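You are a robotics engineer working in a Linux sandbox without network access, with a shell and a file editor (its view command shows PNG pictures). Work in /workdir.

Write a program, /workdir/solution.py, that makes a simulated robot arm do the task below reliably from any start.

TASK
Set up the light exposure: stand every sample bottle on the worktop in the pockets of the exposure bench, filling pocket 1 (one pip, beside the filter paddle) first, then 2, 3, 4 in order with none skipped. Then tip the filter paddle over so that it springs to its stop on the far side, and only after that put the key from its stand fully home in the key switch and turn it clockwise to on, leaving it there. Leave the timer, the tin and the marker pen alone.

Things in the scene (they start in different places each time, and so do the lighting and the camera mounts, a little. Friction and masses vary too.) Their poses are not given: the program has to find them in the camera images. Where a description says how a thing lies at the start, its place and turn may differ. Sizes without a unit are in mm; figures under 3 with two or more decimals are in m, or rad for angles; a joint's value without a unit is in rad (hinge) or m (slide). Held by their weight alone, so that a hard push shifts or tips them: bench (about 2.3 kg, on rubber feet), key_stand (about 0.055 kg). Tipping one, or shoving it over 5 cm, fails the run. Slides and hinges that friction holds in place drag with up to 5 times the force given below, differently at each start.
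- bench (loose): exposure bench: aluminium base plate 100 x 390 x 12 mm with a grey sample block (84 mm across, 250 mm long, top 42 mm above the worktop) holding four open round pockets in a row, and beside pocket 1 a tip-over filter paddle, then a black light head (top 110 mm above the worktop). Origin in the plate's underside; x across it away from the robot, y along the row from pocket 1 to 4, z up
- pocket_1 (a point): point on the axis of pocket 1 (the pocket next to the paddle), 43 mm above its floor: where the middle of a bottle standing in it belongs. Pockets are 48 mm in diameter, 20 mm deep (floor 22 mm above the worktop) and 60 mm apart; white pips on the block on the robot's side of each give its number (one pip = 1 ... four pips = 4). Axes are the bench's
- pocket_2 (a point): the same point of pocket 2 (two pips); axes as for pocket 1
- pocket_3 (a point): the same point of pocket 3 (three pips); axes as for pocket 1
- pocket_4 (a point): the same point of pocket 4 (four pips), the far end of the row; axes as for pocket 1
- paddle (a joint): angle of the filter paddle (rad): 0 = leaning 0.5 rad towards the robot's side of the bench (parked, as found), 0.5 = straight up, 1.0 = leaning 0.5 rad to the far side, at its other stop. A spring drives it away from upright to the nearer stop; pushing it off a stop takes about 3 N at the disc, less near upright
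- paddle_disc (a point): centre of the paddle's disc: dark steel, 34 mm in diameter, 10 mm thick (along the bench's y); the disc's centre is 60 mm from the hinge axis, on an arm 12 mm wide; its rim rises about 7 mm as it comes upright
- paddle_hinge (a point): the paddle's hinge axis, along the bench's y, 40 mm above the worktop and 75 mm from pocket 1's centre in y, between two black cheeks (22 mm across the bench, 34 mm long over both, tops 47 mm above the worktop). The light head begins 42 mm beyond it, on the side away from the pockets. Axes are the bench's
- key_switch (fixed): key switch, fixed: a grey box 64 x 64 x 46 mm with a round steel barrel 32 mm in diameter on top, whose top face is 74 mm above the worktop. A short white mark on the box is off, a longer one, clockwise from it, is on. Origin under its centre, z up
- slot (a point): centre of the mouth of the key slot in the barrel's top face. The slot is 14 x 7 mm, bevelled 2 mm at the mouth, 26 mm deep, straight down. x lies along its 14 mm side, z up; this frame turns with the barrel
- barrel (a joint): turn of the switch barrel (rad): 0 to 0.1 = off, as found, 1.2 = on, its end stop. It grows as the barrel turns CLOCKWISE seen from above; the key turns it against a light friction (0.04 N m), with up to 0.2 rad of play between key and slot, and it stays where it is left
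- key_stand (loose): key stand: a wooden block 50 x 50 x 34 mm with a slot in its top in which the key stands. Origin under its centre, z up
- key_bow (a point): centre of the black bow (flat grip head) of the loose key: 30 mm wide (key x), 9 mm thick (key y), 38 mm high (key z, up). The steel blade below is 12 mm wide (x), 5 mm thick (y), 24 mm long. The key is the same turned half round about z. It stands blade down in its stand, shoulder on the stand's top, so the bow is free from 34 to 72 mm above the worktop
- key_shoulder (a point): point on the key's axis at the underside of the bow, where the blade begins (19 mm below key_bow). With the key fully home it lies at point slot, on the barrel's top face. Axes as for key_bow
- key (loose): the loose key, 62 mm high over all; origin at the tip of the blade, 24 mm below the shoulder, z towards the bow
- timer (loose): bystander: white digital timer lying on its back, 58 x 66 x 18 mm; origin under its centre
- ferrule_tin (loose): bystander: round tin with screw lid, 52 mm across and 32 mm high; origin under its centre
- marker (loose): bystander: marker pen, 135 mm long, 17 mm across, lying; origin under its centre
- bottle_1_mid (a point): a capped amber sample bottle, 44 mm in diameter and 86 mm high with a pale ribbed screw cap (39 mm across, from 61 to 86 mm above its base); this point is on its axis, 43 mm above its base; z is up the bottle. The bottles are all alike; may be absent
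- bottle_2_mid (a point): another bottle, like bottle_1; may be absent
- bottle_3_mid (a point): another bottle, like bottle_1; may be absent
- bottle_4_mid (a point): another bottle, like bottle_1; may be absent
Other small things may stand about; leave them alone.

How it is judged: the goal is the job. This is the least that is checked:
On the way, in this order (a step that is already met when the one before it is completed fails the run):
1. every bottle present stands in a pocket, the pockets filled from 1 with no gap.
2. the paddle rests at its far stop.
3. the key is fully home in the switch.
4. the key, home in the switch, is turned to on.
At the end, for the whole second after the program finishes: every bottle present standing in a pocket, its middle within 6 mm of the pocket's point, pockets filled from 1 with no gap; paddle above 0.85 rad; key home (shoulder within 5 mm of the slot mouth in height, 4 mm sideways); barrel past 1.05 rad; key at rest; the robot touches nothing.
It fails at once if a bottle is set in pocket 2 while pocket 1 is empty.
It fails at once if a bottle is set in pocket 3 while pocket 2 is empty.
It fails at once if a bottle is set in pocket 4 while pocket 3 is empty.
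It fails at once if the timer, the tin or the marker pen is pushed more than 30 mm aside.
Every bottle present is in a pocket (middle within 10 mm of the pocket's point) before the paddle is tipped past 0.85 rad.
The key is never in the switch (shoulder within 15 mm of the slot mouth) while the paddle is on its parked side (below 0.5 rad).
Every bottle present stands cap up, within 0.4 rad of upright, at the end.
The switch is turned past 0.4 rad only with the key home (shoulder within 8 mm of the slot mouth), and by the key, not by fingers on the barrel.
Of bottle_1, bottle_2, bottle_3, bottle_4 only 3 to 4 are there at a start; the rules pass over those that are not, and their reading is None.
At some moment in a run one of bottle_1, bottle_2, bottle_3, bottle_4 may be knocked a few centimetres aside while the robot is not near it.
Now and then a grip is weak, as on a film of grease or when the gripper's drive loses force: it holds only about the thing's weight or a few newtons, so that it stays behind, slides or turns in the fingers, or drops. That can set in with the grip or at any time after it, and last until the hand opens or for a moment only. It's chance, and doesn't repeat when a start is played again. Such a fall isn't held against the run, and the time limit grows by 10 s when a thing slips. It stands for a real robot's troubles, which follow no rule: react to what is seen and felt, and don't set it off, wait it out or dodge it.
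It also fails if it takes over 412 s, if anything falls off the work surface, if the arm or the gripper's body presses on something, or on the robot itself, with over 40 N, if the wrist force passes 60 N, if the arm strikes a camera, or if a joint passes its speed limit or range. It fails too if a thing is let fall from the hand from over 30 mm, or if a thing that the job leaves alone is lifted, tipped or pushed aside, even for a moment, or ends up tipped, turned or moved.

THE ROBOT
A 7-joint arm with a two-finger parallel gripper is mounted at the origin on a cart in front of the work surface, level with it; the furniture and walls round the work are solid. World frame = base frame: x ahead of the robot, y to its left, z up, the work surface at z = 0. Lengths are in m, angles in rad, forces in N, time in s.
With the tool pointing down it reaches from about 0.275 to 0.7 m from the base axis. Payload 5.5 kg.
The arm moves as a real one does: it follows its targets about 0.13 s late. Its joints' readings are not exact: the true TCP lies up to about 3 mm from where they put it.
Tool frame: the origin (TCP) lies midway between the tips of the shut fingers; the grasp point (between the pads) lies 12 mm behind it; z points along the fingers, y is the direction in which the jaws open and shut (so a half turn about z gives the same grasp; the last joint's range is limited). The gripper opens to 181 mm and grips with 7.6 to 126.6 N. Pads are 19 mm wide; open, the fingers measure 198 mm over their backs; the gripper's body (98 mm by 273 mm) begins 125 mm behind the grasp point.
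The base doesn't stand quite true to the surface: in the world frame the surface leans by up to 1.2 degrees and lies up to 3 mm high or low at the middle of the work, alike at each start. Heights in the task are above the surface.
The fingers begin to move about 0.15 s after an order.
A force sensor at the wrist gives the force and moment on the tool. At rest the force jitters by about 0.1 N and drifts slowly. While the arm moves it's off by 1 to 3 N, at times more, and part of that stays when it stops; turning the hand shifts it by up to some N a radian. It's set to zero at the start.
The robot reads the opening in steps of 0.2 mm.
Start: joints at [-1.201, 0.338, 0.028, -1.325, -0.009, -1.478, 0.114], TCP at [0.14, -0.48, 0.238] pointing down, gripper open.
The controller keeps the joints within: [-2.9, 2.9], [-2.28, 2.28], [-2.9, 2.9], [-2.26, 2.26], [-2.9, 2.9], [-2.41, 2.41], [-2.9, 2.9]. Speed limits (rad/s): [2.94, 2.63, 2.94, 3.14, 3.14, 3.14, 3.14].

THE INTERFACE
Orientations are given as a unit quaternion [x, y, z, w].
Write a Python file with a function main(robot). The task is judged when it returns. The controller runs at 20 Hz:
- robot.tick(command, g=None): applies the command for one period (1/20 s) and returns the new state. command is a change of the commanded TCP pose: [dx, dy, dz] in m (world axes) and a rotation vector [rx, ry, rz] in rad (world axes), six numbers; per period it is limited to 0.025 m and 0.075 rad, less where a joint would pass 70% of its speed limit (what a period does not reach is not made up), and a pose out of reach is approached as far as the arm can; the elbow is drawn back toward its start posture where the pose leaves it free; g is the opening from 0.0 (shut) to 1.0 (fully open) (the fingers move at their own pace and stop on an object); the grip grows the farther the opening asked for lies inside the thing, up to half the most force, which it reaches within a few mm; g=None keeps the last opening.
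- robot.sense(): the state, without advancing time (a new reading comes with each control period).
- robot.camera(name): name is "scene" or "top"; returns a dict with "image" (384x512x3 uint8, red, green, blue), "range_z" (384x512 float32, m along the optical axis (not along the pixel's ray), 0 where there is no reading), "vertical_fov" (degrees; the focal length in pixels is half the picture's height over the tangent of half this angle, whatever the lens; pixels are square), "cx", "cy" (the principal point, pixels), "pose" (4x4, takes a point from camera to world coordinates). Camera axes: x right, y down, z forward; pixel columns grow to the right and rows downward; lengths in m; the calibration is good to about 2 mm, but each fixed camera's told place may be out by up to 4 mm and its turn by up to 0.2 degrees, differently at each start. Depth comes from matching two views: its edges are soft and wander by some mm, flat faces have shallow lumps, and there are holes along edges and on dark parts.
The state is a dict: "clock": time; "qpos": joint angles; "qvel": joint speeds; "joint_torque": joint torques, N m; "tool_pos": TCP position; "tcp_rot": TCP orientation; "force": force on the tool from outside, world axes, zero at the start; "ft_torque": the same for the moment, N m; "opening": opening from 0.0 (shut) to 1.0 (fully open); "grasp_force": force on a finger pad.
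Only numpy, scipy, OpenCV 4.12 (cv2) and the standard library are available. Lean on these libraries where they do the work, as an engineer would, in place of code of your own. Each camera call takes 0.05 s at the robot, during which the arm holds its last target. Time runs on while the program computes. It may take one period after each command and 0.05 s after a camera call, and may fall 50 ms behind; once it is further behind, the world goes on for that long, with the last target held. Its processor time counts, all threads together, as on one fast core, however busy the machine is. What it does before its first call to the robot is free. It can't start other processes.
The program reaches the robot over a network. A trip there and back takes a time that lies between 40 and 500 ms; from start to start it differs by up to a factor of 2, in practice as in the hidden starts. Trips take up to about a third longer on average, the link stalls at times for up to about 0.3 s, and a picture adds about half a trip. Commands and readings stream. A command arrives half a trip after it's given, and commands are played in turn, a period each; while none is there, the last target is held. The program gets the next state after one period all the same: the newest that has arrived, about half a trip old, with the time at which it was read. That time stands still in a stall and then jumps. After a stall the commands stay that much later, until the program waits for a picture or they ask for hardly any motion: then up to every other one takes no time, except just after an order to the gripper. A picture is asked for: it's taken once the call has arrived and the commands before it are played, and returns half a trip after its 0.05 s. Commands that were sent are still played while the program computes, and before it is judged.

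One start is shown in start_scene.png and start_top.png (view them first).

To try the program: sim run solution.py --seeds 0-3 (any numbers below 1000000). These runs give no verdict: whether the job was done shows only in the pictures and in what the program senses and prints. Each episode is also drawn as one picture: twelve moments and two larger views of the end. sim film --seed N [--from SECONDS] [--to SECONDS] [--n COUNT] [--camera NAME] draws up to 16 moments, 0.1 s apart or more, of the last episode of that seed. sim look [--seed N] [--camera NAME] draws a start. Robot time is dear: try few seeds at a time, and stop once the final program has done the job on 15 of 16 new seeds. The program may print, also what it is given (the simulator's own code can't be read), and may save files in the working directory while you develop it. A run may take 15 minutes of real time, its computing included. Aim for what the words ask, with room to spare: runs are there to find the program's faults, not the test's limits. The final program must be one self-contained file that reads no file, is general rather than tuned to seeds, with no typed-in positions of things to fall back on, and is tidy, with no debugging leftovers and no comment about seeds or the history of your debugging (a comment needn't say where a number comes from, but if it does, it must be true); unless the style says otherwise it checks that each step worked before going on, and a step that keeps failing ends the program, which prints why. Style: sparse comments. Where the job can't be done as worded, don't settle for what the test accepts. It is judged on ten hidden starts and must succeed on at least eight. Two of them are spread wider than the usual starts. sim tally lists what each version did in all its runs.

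View /workdir/start_scene.png

View /workdir/start_top.png

```bash
cd /workdir; ls -la; sim --help; sim run --help; sim film --help; sim look --help; nproc; python3 -c "import numpy,scipy,cv2;print(numpy.__version__,scipy.__version__,cv2.__version__)"; python3 -c "import matplotlib"
```

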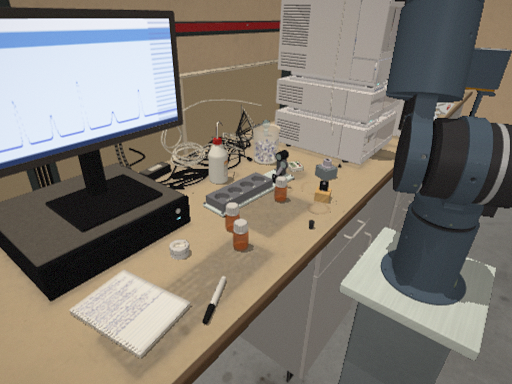

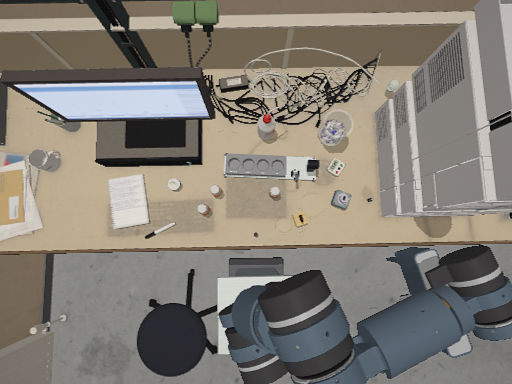

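```text
total 580
drwxr-xr-x  3 agent agent   4096 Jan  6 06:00 .
drwxr-xr-x 23 root  root    4096 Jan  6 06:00 ..
drwxr-xr-x  2 agent agent   4096 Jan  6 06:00 pics
-rw-r--r--  1 agent agent 317583 Jan  1  1970 start_scene.png
-rw-r--r--  1 agent agent 259874 Jan  1  1970 start_top.png
usage: sim [-h] {run,look,film,tally} ...

positional arguments:
  {run,look,film,tally}

options:
  -h, --help            show this help message and exit
usage: sim run [-h] [--seeds SEEDS] [--film] program

positional arguments:
  program

options:
  -h, --help     show this help message and exit
  --seeds SEEDS
  --film
usage: sim film [-h] [--seed SEED] [--from START] [--to STOP] [--n N]
                [--camera CAMERA]

options:
  -h, --help       show this help message and exit
  --seed SEED
  --from START
  --to STOP
  --n N
  --camera CAMERA
usage: sim look [-h] [--seed SEED] [--camera CAMERA]

options:
  -h, --help       show this help message and exit
  --seed SEED
  --camera CAMERA
4
2.3.5 1.16.1 4.12.0
Traceback (most recent call last):
  File "<string>", line 1, in <module>
    import matplotlib
ModuleNotFoundError: No module named 'matplotlib'
```

```bash
cd /workdir; mkdir -p dev data; cat > dev/grab.py <<'E'
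import numpy as np, pickle, os, time
def main(robot):
    s=robot.sense()
    d={'s':s,'top':[], 'scene':[]}
    for i in range(4):
        for c in ('top','scene'):
            d[c].append(robot.camera(c))
    print(s, robot.sense()['clock'])
    for c in ('top','scene'):
        f=d[c][0]; print(c,{k:v for k,v in f.items() if k not in('image','range_z')})
    n=len(os.listdir('/workdir/data'))
    pickle.dump(d,open('/workdir/data/g%d_%d.pkl'%(n,int(time.time()*1000)%100000),'wb'))
E
time sim run dev/grab.py --seeds 0-1; ls data pics; sim tally
```

```text
seed 0: ran (7.01 s)
  peaks (forces smoothed over 0.04 s; joint_speed as a share of its limit): {'wrist_N': 0.05, 'joint_speed': 0.0}
  printed:
    {'clock': 0.0, 'qpos': array([-1.20120165,  0.33867223,  0.02808294, -1.3255392 , -0.00920534,
           -1.47850654,  0.1141035 ]), 'qvel': array([-1.75447860e-03, -6.51482347e-04, -1.45748592e-03, -1.35329614e-05,
            3.04107598e-04,  2.77529435e-03,  3.59157357e-04]), 'joint_torque': array([-7.36825647e-02, -5.47777641e+01, -3.19735635e+00,  2.57591116e+01,
           -1.71878819e+00,  2.82383922e-02,  5.31108431e-02]), 'tool_pos': array([ 0.13948874, -0.47985023,  0.23805259]), 'tcp_rot': array([ 7.99712759e-01, -6.00382584e-01, -3.89056868e-04, -3.22766057e-04]), 'force': array([0., 0., 0.]), 'ft_torque': array([-0.00441276, -0.00285434, -0.0066375 ]), 'grasp_force': 0.0, 'opening': 1.0003870825038708} 5.5
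    top {'vertical_fov': 60.56555233160222, 'cx': 255.1790251924758, 'cy': 192.4189620861787, 'pose': array([[ 0.00403407, -0.98877669,  0.14934653,  0.31672566],
           [-0.99997823, -0.00320883,  0.00576627,  0.02354768],
           [-0.00522233, -0.14936654, -0.9887681 ,  1.38391706],
           [ 0.        ,  0.        ,  0.        ,  1.        ]])}
    scene {'vertical_fov': 60.28398641058661, 'cx': 255.26122431957722, 'cy': 189.13475539439364, 'pose': array([[-0.83840202, -0.24485299,  0.486959  , -0.02884035],
           [-0.54458228,  0.4134058 , -0.72974364,  0.76570287],
           [-0.02263176, -0.87700778, -0.47994286,  0.58342814],
           [ 0.        ,  0.        ,  0.        ,  1.        ]])}
seed 1: ran (5.01 s)
  peaks (forces smoothed over 0.04 s; joint_speed as a share of its limit): {'wrist_N': 0.05, 'joint_speed': 0.0}
  printed:
    {'clock': 0.0, 'qpos': array([-1.20119929,  0.33867439,  0.02807965, -1.32554154, -0.00920468,
           -1.47850031,  0.11409884]), 'qvel': array([-1.49893221e-03, -2.48602019e-06,  1.87661303e-03,  1.49826693e-03,
            5.23470340e-04,  1.44880910e-03,  8.59819309e-04]), 'joint_torque': array([-6.59426243e-02, -5.47201717e+01, -3.16966954e+00,  2.58276691e+01,
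           -1.66748551e+00,  5.03579500e-02,  5.22090993e-02]), 'tool_pos': array([ 0.13948906, -0.47985135,  0.2380508 ]), 'tcp_rot': array([ 7.99713922e-01, -6.00381036e-01, -3.88416087e-04, -3.22179334e-04]), 'force': array([0., 0., 0.]), 'ft_torque': array([ 0.00654995, -0.01498598,  0.00443375]), 'grasp_force': 0.0, 'opening': 1.0003870825038708} 3.5667
    top {'vertical_fov': 60.56555233160222, 'cx': 255.1790251924758, 'cy': 192.4189620861787, 'pose': array([[-1.92242153e-02, -9.91994387e-01,  1.24810116e-01,
             3.18959511e-01],
           [-9.99813327e-01,  1.93152598e-02, -4.80708889e-04,
             1.21242162e-02],
           [-1.93387930e-03, -1.24796059e-01, -9.92180530e-01,
             1.38092336e+00],
           [ 0.00000000e+00,  0.00000000e+00,  0.00000000e+00,
             1.00000000e+00]])}
    scene {'vertical_fov': 60.28398641058661, 'cx': 255.26122431957722, 'cy': 189.13475539439364, 'pose': array([[-0.81494894, -0.27811405,  0.50843957, -0.01350954],
           [-0.57951921,  0.39707798, -0.71167869,  0.78346892],
           [-0.00396231, -0.8746323 , -0.48477071,  0.58806327],
           [ 0.        ,  0.        ,  0.        ,  1.        ]])}
2 run
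data:
g0_69087.pkl
g1_70999.pkl

pics:
version 1, dev/grab.py: 2 runs, on seeds 0-1; peak wrist force 0 N, highest fall 0 mm, largest shift of a thing to be left alone 0 mm
The program as it stands hasn't run.

real	0m25.823s
user	0m0.031s
sys	0m0.013s
```

```bash
cd /workdir; ls -la pics; cat > dev/v.py <<'E'
import pickle,glob,numpy as np,cv2,sys
for i,fn in enumerate(sorted(glob.glob('data/g*.pkl'))):
    d=pickle.load(open(fn,'rb'))
    for c,(x0,y0,x1,y1) in (('top',(130,125,400,255)),('scene',(150,125,370,275))):
        im=d[c][0]['image'][y0:y1,x0:x1,::-1]
        f=d[c][0]; z=f['range_z']; F=192/np.tan(np.radians(f['vertical_fov']/2))
        v,u=np.mgrid[:384,:512]
        P=np.stack([(u-f['cx'])/F*z,(v-f['cy'])/F*z,z],-1)@f['pose'][:3,:3].T+f['pose'][:3,3]
        h=cv2.applyColorMap(np.clip((P[...,2]+.02)/.14*255,0,255).astype(np.uint8),cv2.COLORMAP_TURBO);h[z==0]=0
        o=np.vstack([cv2.resize(im,None,fx=5,fy=5,interpolation=cv2.INTER_CUBIC),cv2.resize(h[y0:y1,x0:x1],None,fx=5,fy=5,interpolation=cv2.INTER_NEAREST)])
        cv2.imwrite(f'dev/{c}{i}.png',o)
        a=np.array([k['image'] for k in d[c]],float); zz=np.array([k['range_z'] for k in d[c]])[:,y0:y1,x0:x1]
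        print(c,a.std(0,ddof=1).mean(), np.median(zz.std(0,ddof=1)))
E
python3 dev/v.py
```

View /workdir/dev/top0.png

View /workdir/dev/scene0.png

View /workdir/dev/top1.png

View /workdir/dev/scene1.png

```text
total 8
drwxr-xr-x 2 agent agent 4096 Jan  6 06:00 .
drwxr-xr-x 5 agent agent 4096 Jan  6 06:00 ..
top 0.44217862338223024 0.0032195505
scene 1.5647076126621222 0.0032447707
top 0.4342301132195237 0.0031806736
scene 1.4944648895478336 0.0032184795
```

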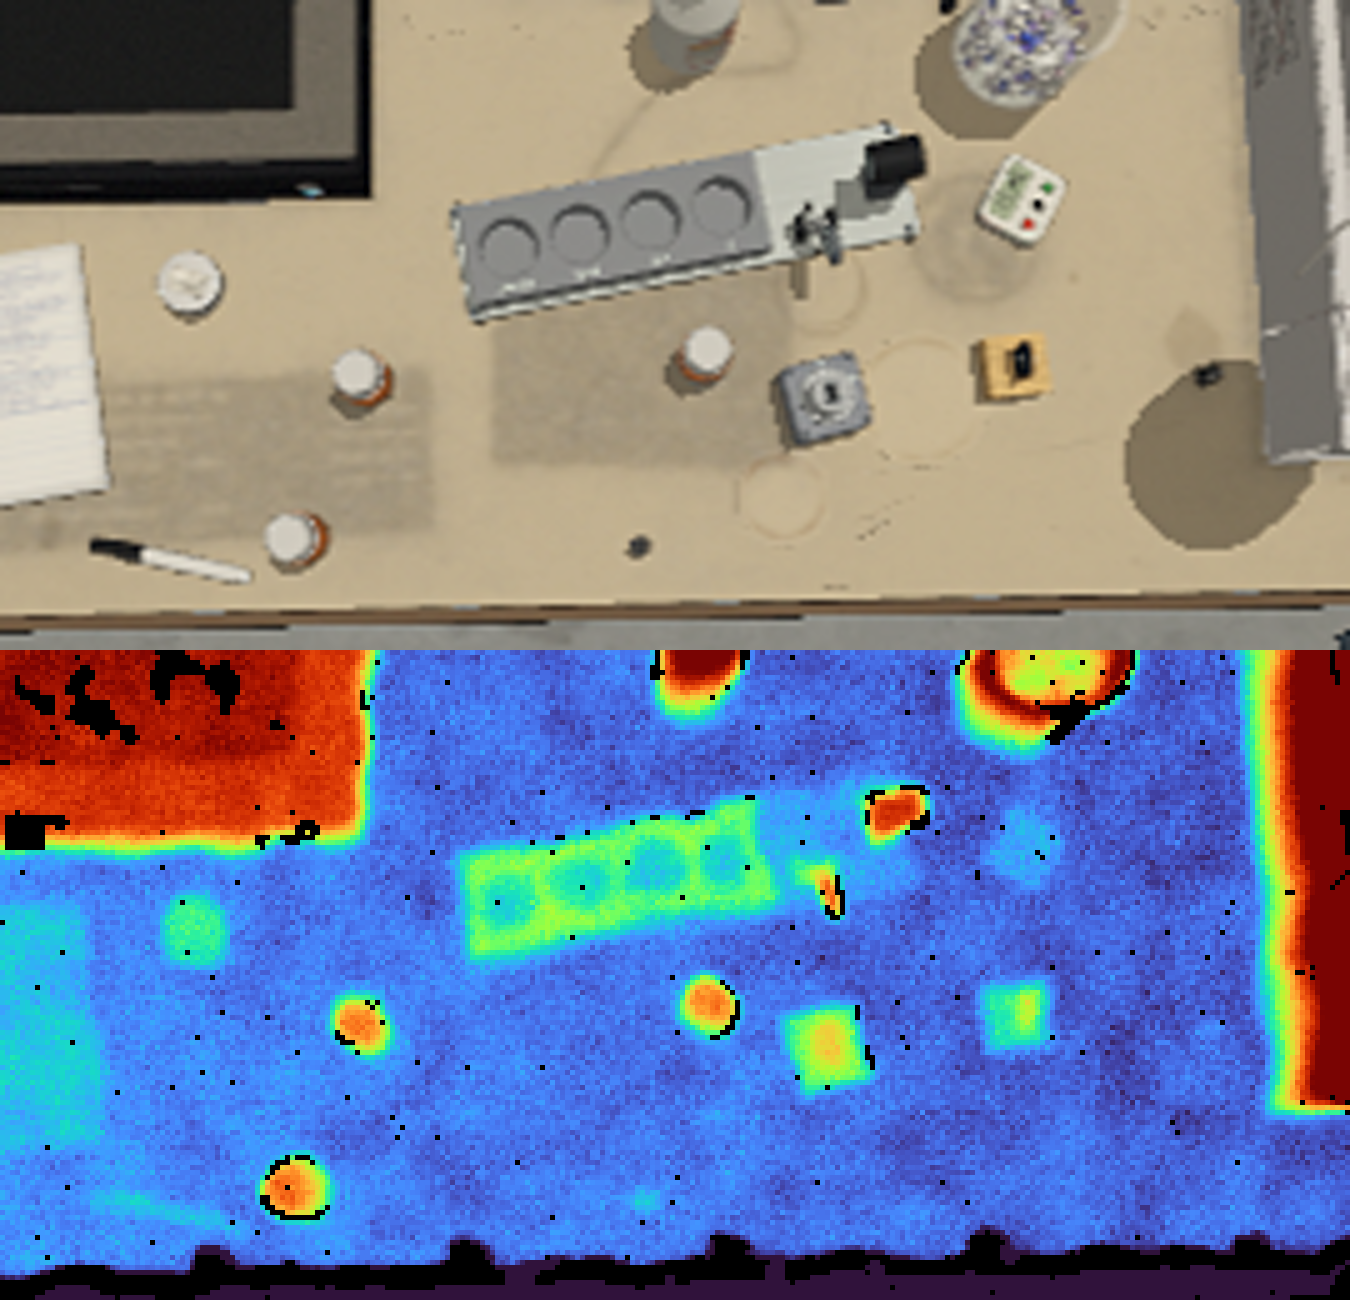

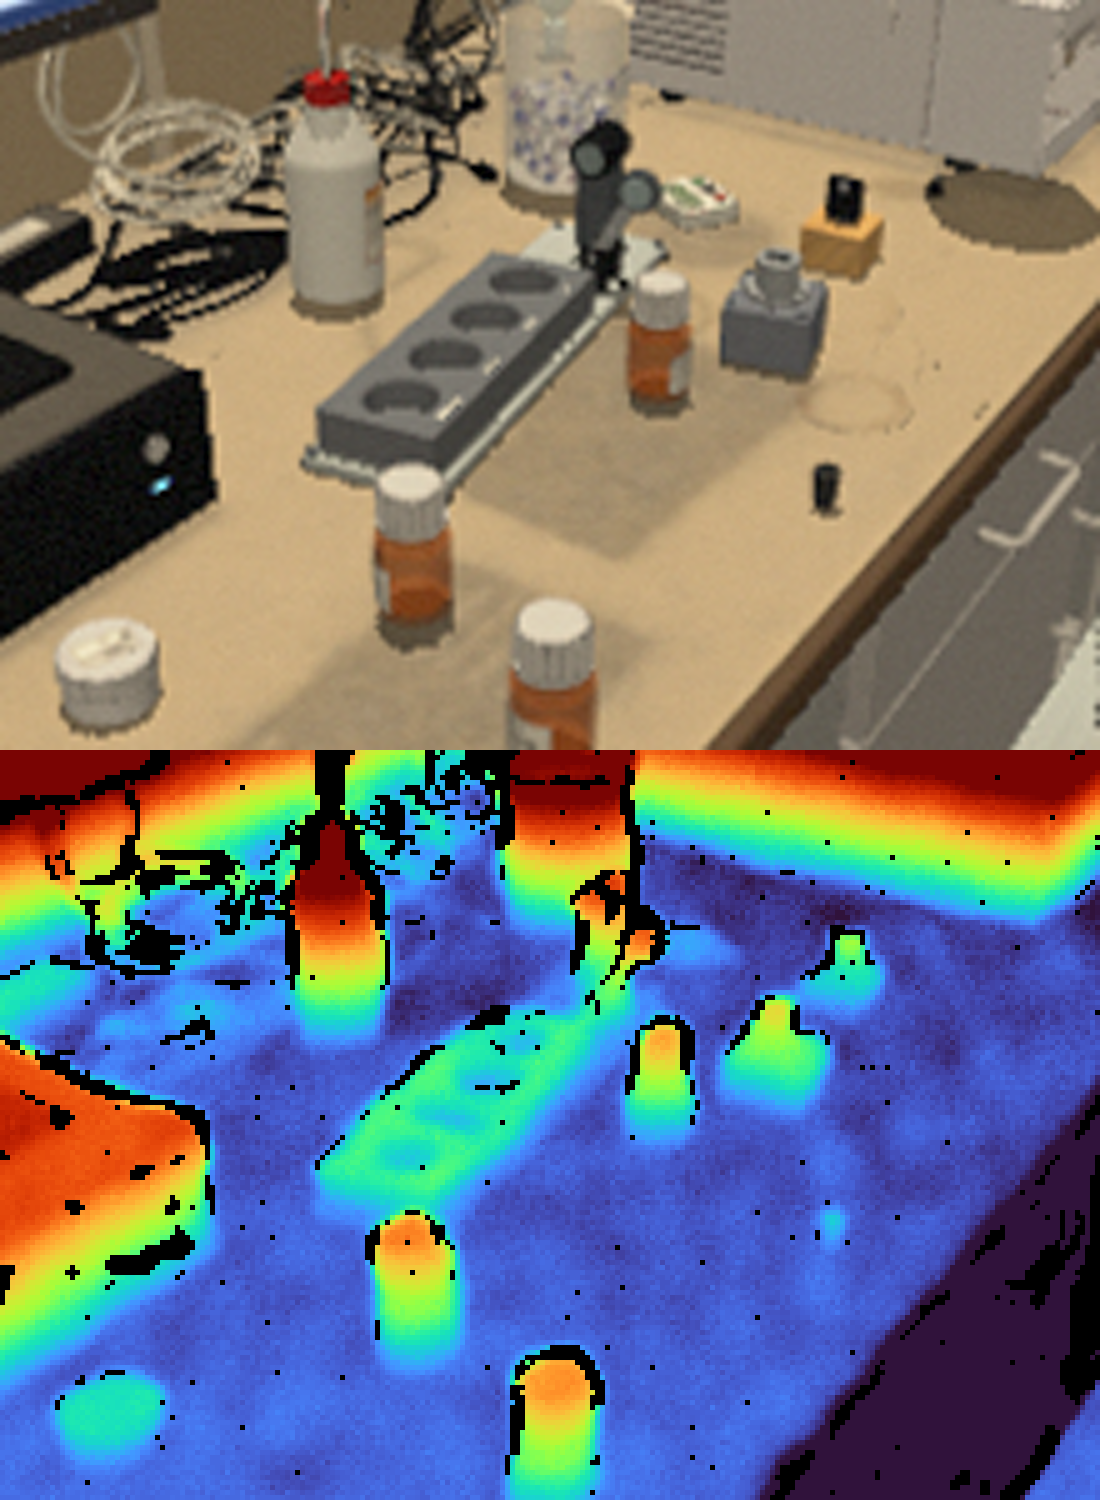

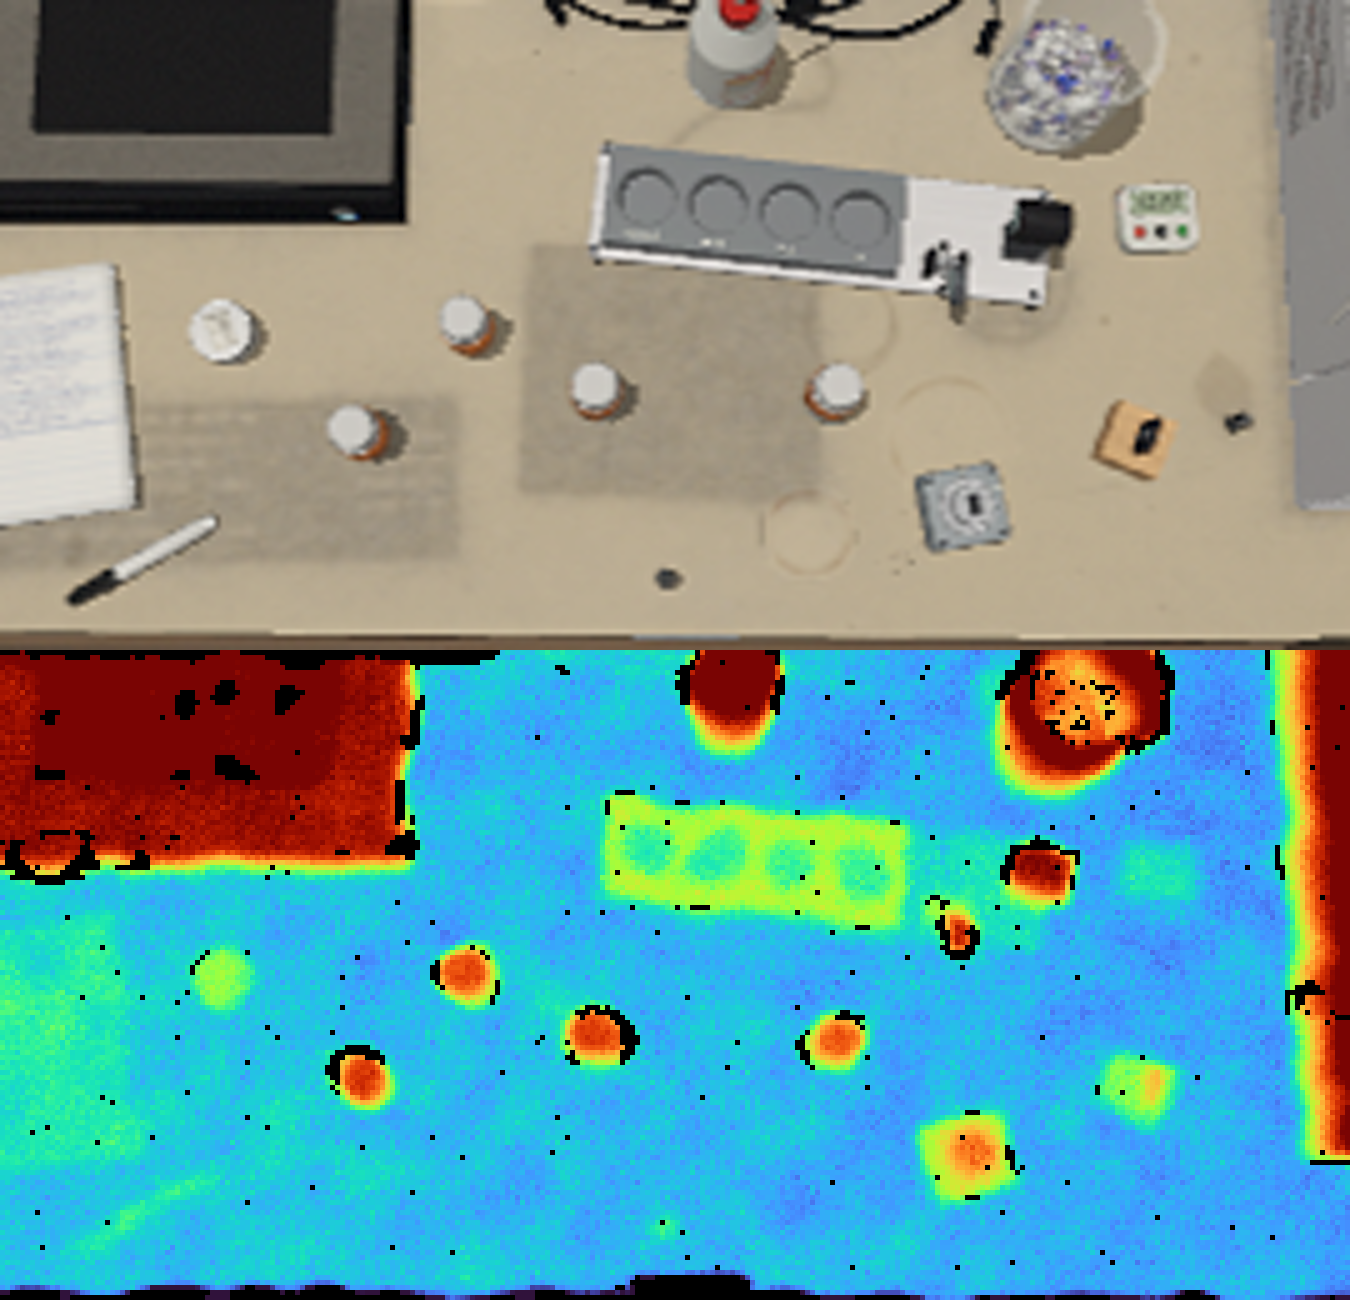

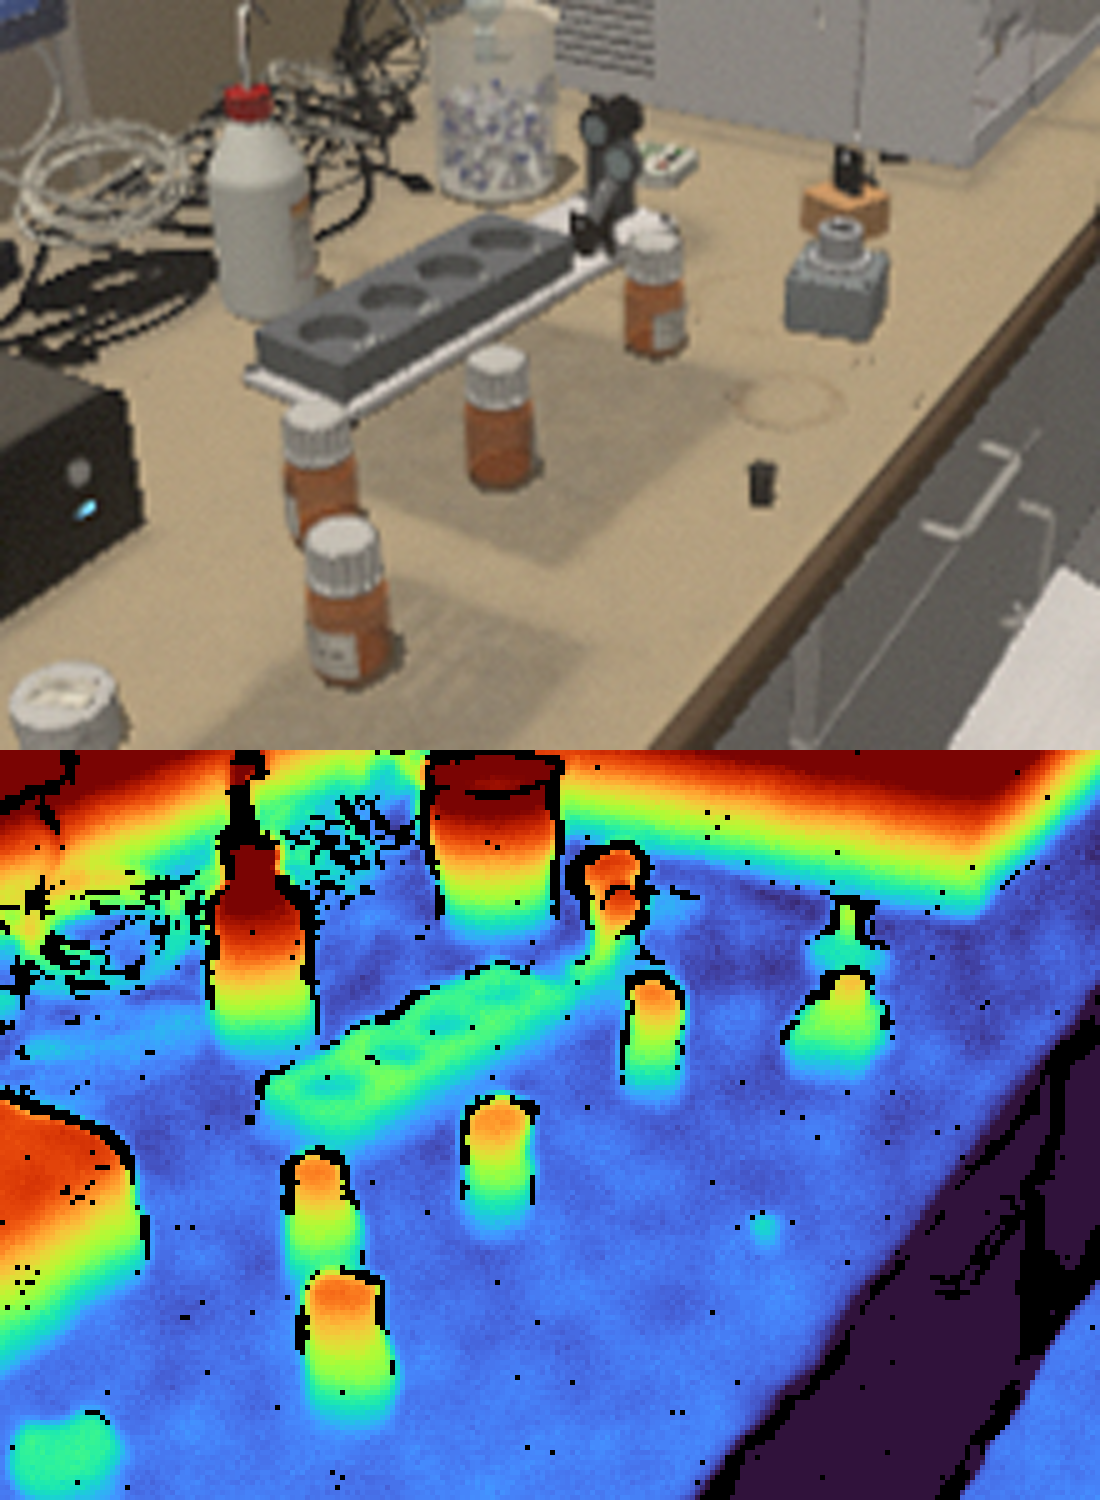

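```bash
cd /workdir; time sim look --seed 2 --camera top; sim look --seed 2; sim look --camera foo; ls -la pics; python3 -c "
import cv2,glob
for f in glob.glob('pics/*'): print(f,cv2.imread(f).shape)"
```

```text
picture: /workdir/pics/look_1.png
picture: /workdir/pics/look_2.png
total 592
drwxr-xr-x 2 agent agent   4096 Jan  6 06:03 .
drwxr-xr-x 5 agent agent   4096 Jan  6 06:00 ..
-rw-r--r-- 1 agent agent 267347 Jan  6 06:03 look_1.png
-rw-r--r-- 1 agent agent 327404 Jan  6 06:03 look_2.png
pics/look_1.png (384, 512, 3)
pics/look_2.png (384, 512, 3)

real	0m9.907s
user	0m0.045s
sys	0m0.011s
refused: cameras: scene, top
```

```bash
cd /workdir; mkdir -p looks; for s in $(seq 2 25); do f=$(sim look --seed $s --camera top | awk '{print $2}'); mv $f looks/top_$s.png; done; python3 -c "
import cv2,numpy as np
ims=[cv2.resize(cv2.imread(f'looks/top_{s}.png')[110:260,130:410],None,fx=1.7,fy=1.7,interpolation=cv2.INTER_CUBIC) for s in range(2,26)]
cv2.imwrite('dev/m.png',np.vstack([np.hstack(ims[i:i+4]) for i in range(0,24,4)]))"
```

View /workdir/dev/m.png

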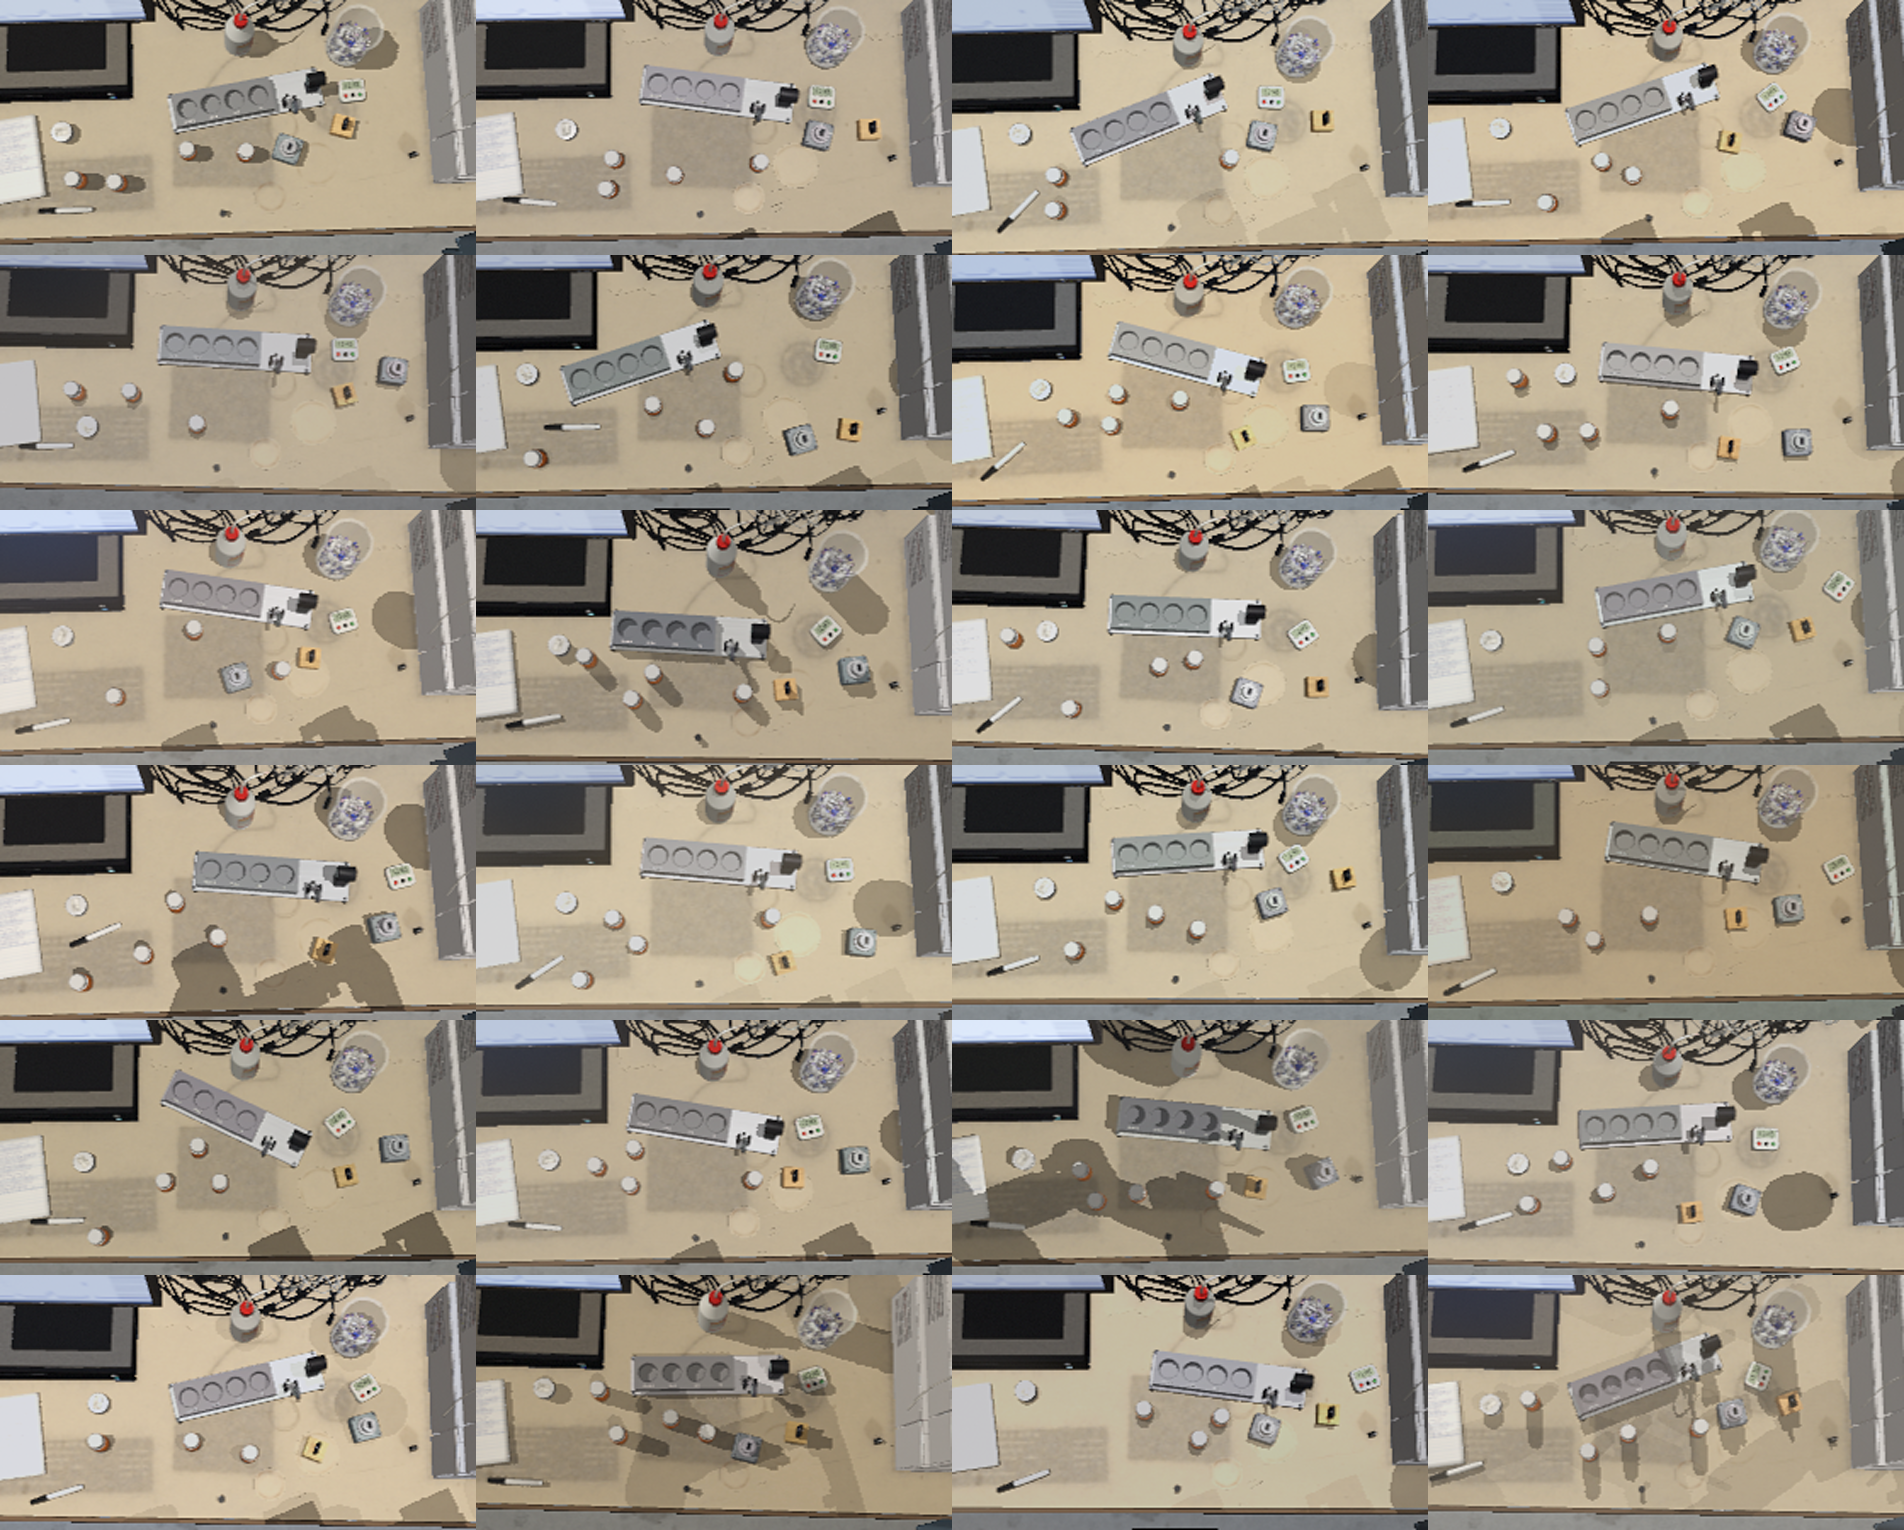

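```bash
cd /workdir; mv data/g0_* data/s0.pkl; mv data/g1_* data/s1.pkl; sed -i '/print/d;/for c in (.top.,.scene.):$/{x;s/^/x/;/xx/{x;d};x}' dev/grab.py; sed -i 's/range(4)/range(3)/' dev/grab.py; cat dev/grab.py; for s in 7 8 10 11 14 18 20 23 24 25; do sim run dev/grab.py --seeds $s | head -1; mv data/g* data/s$s.pkl; done; ls data
```

```text
import numpy as np, pickle, os, time
def main(robot):
    s=robot.sense()
    d={'s':s,'top':[], 'scene':[]}
    for i in range(3):
        for c in ('top','scene'):
            d[c].append(robot.camera(c))
    n=len(os.listdir('/workdir/data'))
    pickle.dump(d,open('/workdir/data/g%d_%d.pkl'%(n,int(time.time()*1000)%100000),'wb'))
seed 7: ran (4.73 s)
seed 8: ran (4.85 s)
seed 10: ran (5.34 s)
seed 11: ran (5.03 s)
seed 14: ran (4.23 s)
seed 18: ran (4.31 s)
seed 20: ran (4.91 s)
seed 23: ran (4.08 s)
seed 24: ran (5.52 s)
seed 25: ran (5.93 s)
s0.pkl
s1.pkl
s10.pkl
s11.pkl
s14.pkl
s18.pkl
s20.pkl
s23.pkl
s24.pkl
s25.pkl
s7.pkl
s8.pkl
```

```bash
cd /workdir; cat > dev/p.py <<'E'
import pickle,glob,numpy as np,cv2,sys,warnings
warnings.simplefilter('ignore')
def load(s): return pickle.load(open(f'data/s{s}.pkl','rb'))
S=[0,1,7,8,10,11,14,18,20,23,24,25]
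def cloud(fs):
    f=fs[0]; z=np.array([k['range_z'] for k in fs]); z=np.nanmean(np.where(z>0,z,np.nan),0)
    F=192/np.tan(np.radians(f['vertical_fov']/2)); v,u=np.mgrid[:384,:512]
    return np.stack([(u-f['cx'])/F*z,(v-f['cy'])/F*z,z],-1)@f['pose'][:3,:3].T+f['pose'][:3,3]
if __name__=='__main__':
  for s in S:
    d=load(s); o=[]
    for c in('top','scene'):
        P=cloud(d[c]).reshape(-1,3); P=P[(P[:,0]>.27)&(P[:,0]<.7)&(abs(P[:,1])<.45)&(abs(P[:,2])<.05)]
        A=np.c_[P[:,0]-.45,P[:,1],np.ones(len(P))]; w=np.array([0,0,np.median(P[:,2])])
        for t in(.015,.01,.007,.006,.006): m=abs(P[:,2]-A@w)<t; w=np.linalg.lstsq(A[m],P[m,2],rcond=None)[0]
        o+=[*(w*1000),(P[m,2]-A[m]@w).std()*1000]
    print(s,np.round(o,1))
  d=load(0);P=cloud(d['top'])
  h=cv2.applyColorMap(np.clip((np.nan_to_num(P[...,2])+.02)/.5*255,0,255).astype(np.uint8),cv2.COLORMAP_TURBO)
  cv2.imwrite('dev/m.png',cv2.resize(h,None,fx=2.5,fy=2.5,interpolation=cv2.INTER_NEAREST))
  G=np.full((14,26),np.nan)
  for i in range(14):
    for j in range(26):
        x=.9-i*.05;y=.65-j*.05; m=(abs(P[...,0]-x)<.025)&(abs(P[...,1]-y)<.025)
        if m.any(): G[i,j]=P[m][:,2].max()
  np.set_printoptions(linewidth=200); print(np.nan_to_num(G*100,nan=-1).astype(int))
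E
python3 dev/p.py
```

```bash
cd /workdir; cat > dev/k.py <<'E'
import numpy as np, pickle, os, time
from scipy.spatial.transform import Rotation as R
def main(robot):
    log=[];pics=[]
    s=robot.sense(); p=s['tool_pos'].copy(); r=R.from_quat(s['tcp_rot'])
    def tick(d,g=None):
        s=robot.tick(d,g); log.append((np.array(d),g,s)); return s
    def go(q,yaw,tilt=0,v=.2,g=None):
        nonlocal p,r
        t=R.from_euler('z',yaw)*R.from_euler('y',tilt)*R.from_euler('x',np.pi)
        dr=(t*r.inv()).as_rotvec(); dp=np.array(q)-p
        n=int(max(np.linalg.norm(dp)/v,np.linalg.norm(dr)/.6,.3)*20*1.5)
        u=np.diff((1-np.cos(np.linspace(0,np.pi,n+1)))/2)
        for k in u: tick([*dp*k,*dr*k],g)
        p=np.array(q,float);r=t
    def wait(n,g=None):
        for i in range(n): tick([0]*6,g)
    def pic():
        wait(8); pics.append((robot.camera('top'),robot.camera('scene'),tick([0]*6))); s=log[-1][2]
        print(p,s['tool_pos']-p,s['qpos'].round(2),s['force'].round(2),s['opening'])
    print(r.as_euler('xyz'))
    wait(25,.35)
    go([.3,-.28,.2],-1.2)
    go([.33,.2,.15],0.0); pic()
    go([.33,.2,.15],1.2); pic()
    go([.33,.2,.15],1.2,.7); pic()
    go([.33,.2,.15],1.2,-.7); wait(20,0); pic()
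    go([.33,.2,.02],-.3); pic()
    f0=log[-1][2]['force']
    for i in range(400):
        s=log[-1][2]
        if s['force'][2]-f0[2]>12: break
        d=-.0003 if p[2]>.009 else -.0001
        if p[2]<s['tool_pos'][2]-.003: d=0
        tick([0,0,d,0,0,0]);p[2]+=d
    wait(20)
    go(p+[0,0,.03],-.3); wait(10)
    pickle.dump((log,pics),open('/workdir/data/k.pkl','wb'))
E
sed -i 's/\.33,\.2,/.33,.08,/' dev/k.py; sim run dev/k.py --seeds 0
```

```text
0 [-6.1 10.1 -0.5  2.4 -4.5 11.  -6.1  1.9]
1 [-3.2  8.5 15.   2.4 -8.7 11.5 -1.8  1.8]
7 [ 1.7  8.7  1.9  2.5 -3.2  8.4  2.   1.9]
8 [-6.9  8.3  2.   2.5  1.9  6.9  4.8  1.9]
10 [-2.5 10.4  4.6  2.5 -2.8  9.  -1.3  1.8]
11 [-6.1  7.5  5.8  2.6 -3.5  8.  -0.6  1.9]
14 [-5.   7.   4.8  2.6 -2.4  8.6 -0.3  2. ]
18 [-4.  11.2 -3.8  2.6 -5.3  9.3 -4.   1.9]
20 [-6.4  5.2  3.3  2.6 -1.3  5.7  4.9  2. ]
23 [-1.7  8.3  4.   2.6 -3.6  9.4 -0.6  1.8]
24 [-6.6  9.  -6.9  2.6 -1.9  4.9  1.5  1.9]
25 [-4.4  6.6  2.2  2.6 -3.5  9.1 -5.5  2. ]
[[28 33 -1 33 27 34 34 34 31 34 25  1  2  2  2  2  3  3  2  2  3  2  2  3 43 53]
 [43 43 43 -1 -1 43 42 42 -1 -1 41  0  1  1  3  8  6  3  1  3  5  3  0 70 69 69]
 [52 52 53 49 51 46 52 51 49 49 52  0  0  9 13 10  0  0  0 13 13 11  2 72 72 67]
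 [58 58 58 58 58 58 58 58 58 58 58  0  0 12 17 12  0  0 12 12 12 13  3 73 72 68]
 [57 58 58 58 58 58 57 58 57 57 58  0  0  0  9  0  0  0 12 12 12 12  0 73 73 -1]
 [ 9 10 10 11 11 11 11 11 10  7  0  0  1  4  4  4  1 10  7  1  1  0  0 73 73 -1]
 [ 8 10 10 10 10 10 10 10 10  0  4  4  4  4  4  4  6 10  8  1  1  0  0 73 72 -1]
 [ 0  2  2  2  1  3  3  0  0  0  4  4  4  4  4  4  9  1  0  0  0  0  0 72 72 -1]
 [ 1  2  2  1  1  3  2  0  6  5  4  3  1  0  8  1  2  0  0  4  3  0  0 71 71 -1]
 [ 1  2  2  2  2  0  0  0  8  8  0  0  0  0  8  4  7  3  0  5  3  0  0 70 70 58]
 [ 1  2  2  2  2  0  0  0  0  0  0  0  0  0  0  1  6  4  0  0  0  0  0 69 69 62]
 [ 1  1  1  1  2  2  0  8  8  0  0  0  0  0  0  0  0  0  0  0  0  0  0  0  0  0]
 [ 1  1  1  1  1  2  1  8  8  0  0  0  0  1  0  0  0  0  0  0  0  0 73 68 59 51]
 [ 0  0  0  1  0  0  0  0  0  0  0  0  0  0 79 79 75  0  0  0 70 73 73 71 61 49]]
```

```text
seed 0: stopped at 35.94 s: the force at the wrist passed 60 N (35.94 s)
  peaks (forces smoothed over 0.04 s; joint_speed as a share of its limit): {'wrist_N': 60.37, 'joint_speed': 0.49}
  printed:
    [-3.14154358e+00  1.00983389e-03 -1.28795902e+00]
    [0.33 0.08 0.15] [ 1.98838041e-05 -3.58257339e-04  2.89229438e-04] [ 0.26 -0.    0.14 -2.   -0.   -1.14  0.4 ] [-5.85 -2.47 -0.04] 0.35035390400353905
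    [0.33 0.08 0.15] [ 1.83558483e-05 -3.45236676e-04  3.96813103e-04] [ 0.47  0.05 -0.08 -1.95  0.01 -1.14 -0.81] [-4.48 -8.   -0.26] 0.35035390400353905
    [0.33 0.08 0.15] [-0.0002038  -0.00075742  0.00082878] [ 0.74  0.61  0.05 -1.52 -0.29 -1.67 -0.34] [-4.54 -7.63  3.07] 0.35035390400353905
    [0.33 0.08 0.15] [ 8.44372682e-05 -2.78493853e-04  4.93111465e-04] [-0.28  0.2  -0.35 -2.05  0.79 -1.24 -2.23] [-4.42 -6.44 -2.61] 0.002621101526211015
    [0.33 0.08 0.02] [-0.00041508 -0.00036712  0.00043481] [ 0.74  0.39 -0.43 -2.05  0.23 -0.75  0.48] [-4.42 -1.27  0.12] 0.002621101526211015
seed 0 drawn, picture: /workdir/pics/film_13_0.png
1 run
```

View /workdir/pics/film_13_0.png

```bash
cd /workdir; ls data pics
```

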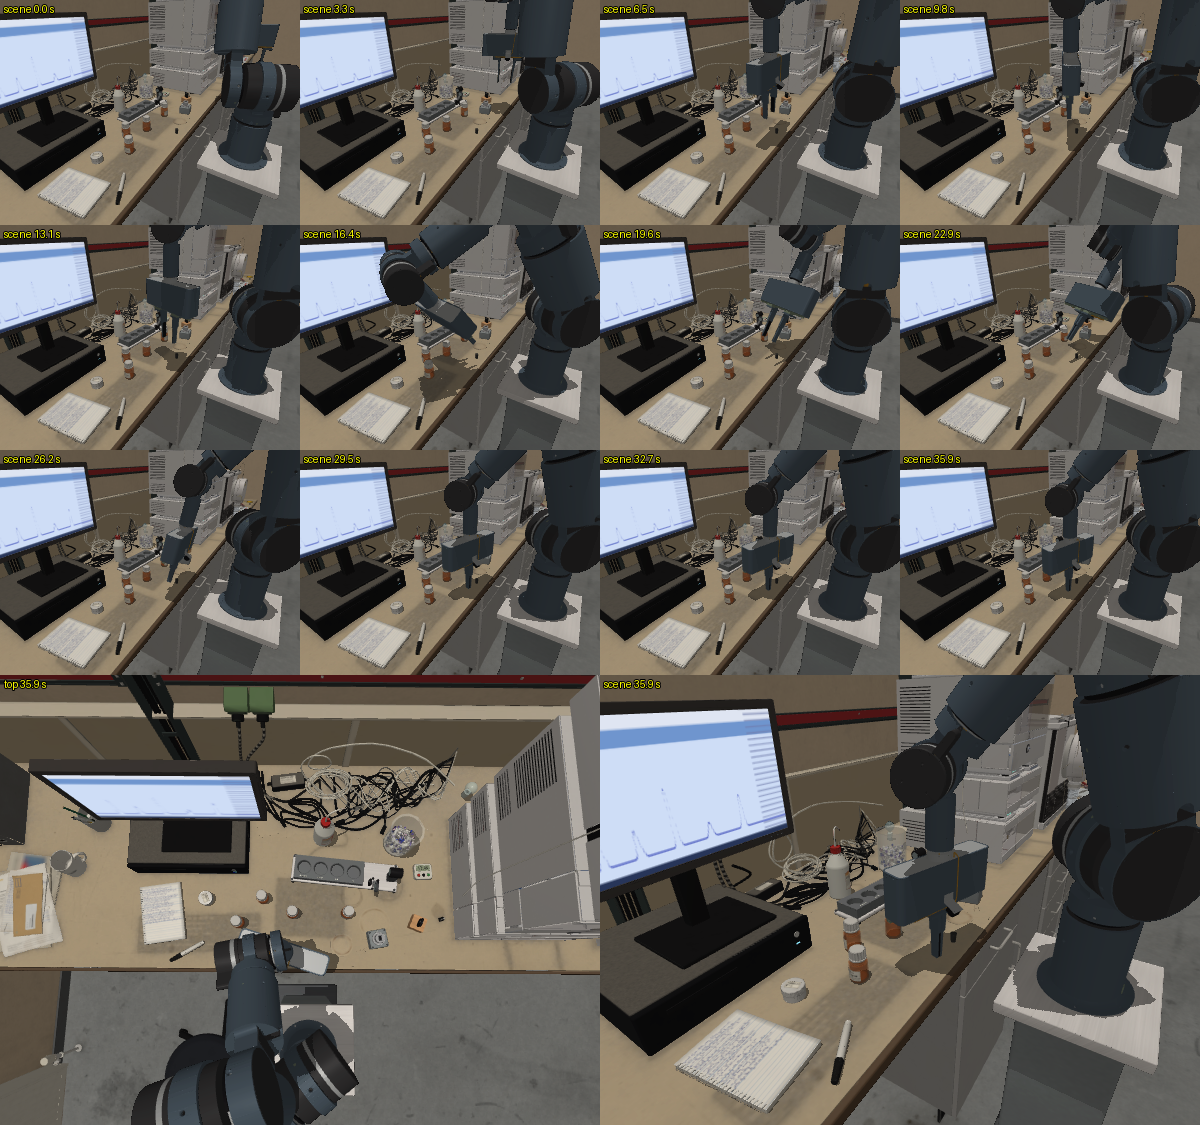

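```text
data:
s0.pkl
s1.pkl
s10.pkl
s11.pkl
s14.pkl
s18.pkl
s20.pkl
s23.pkl
s24.pkl
s25.pkl
s7.pkl
s8.pkl

pics:
film_13_0.png
look_1.png
look_2.png
```

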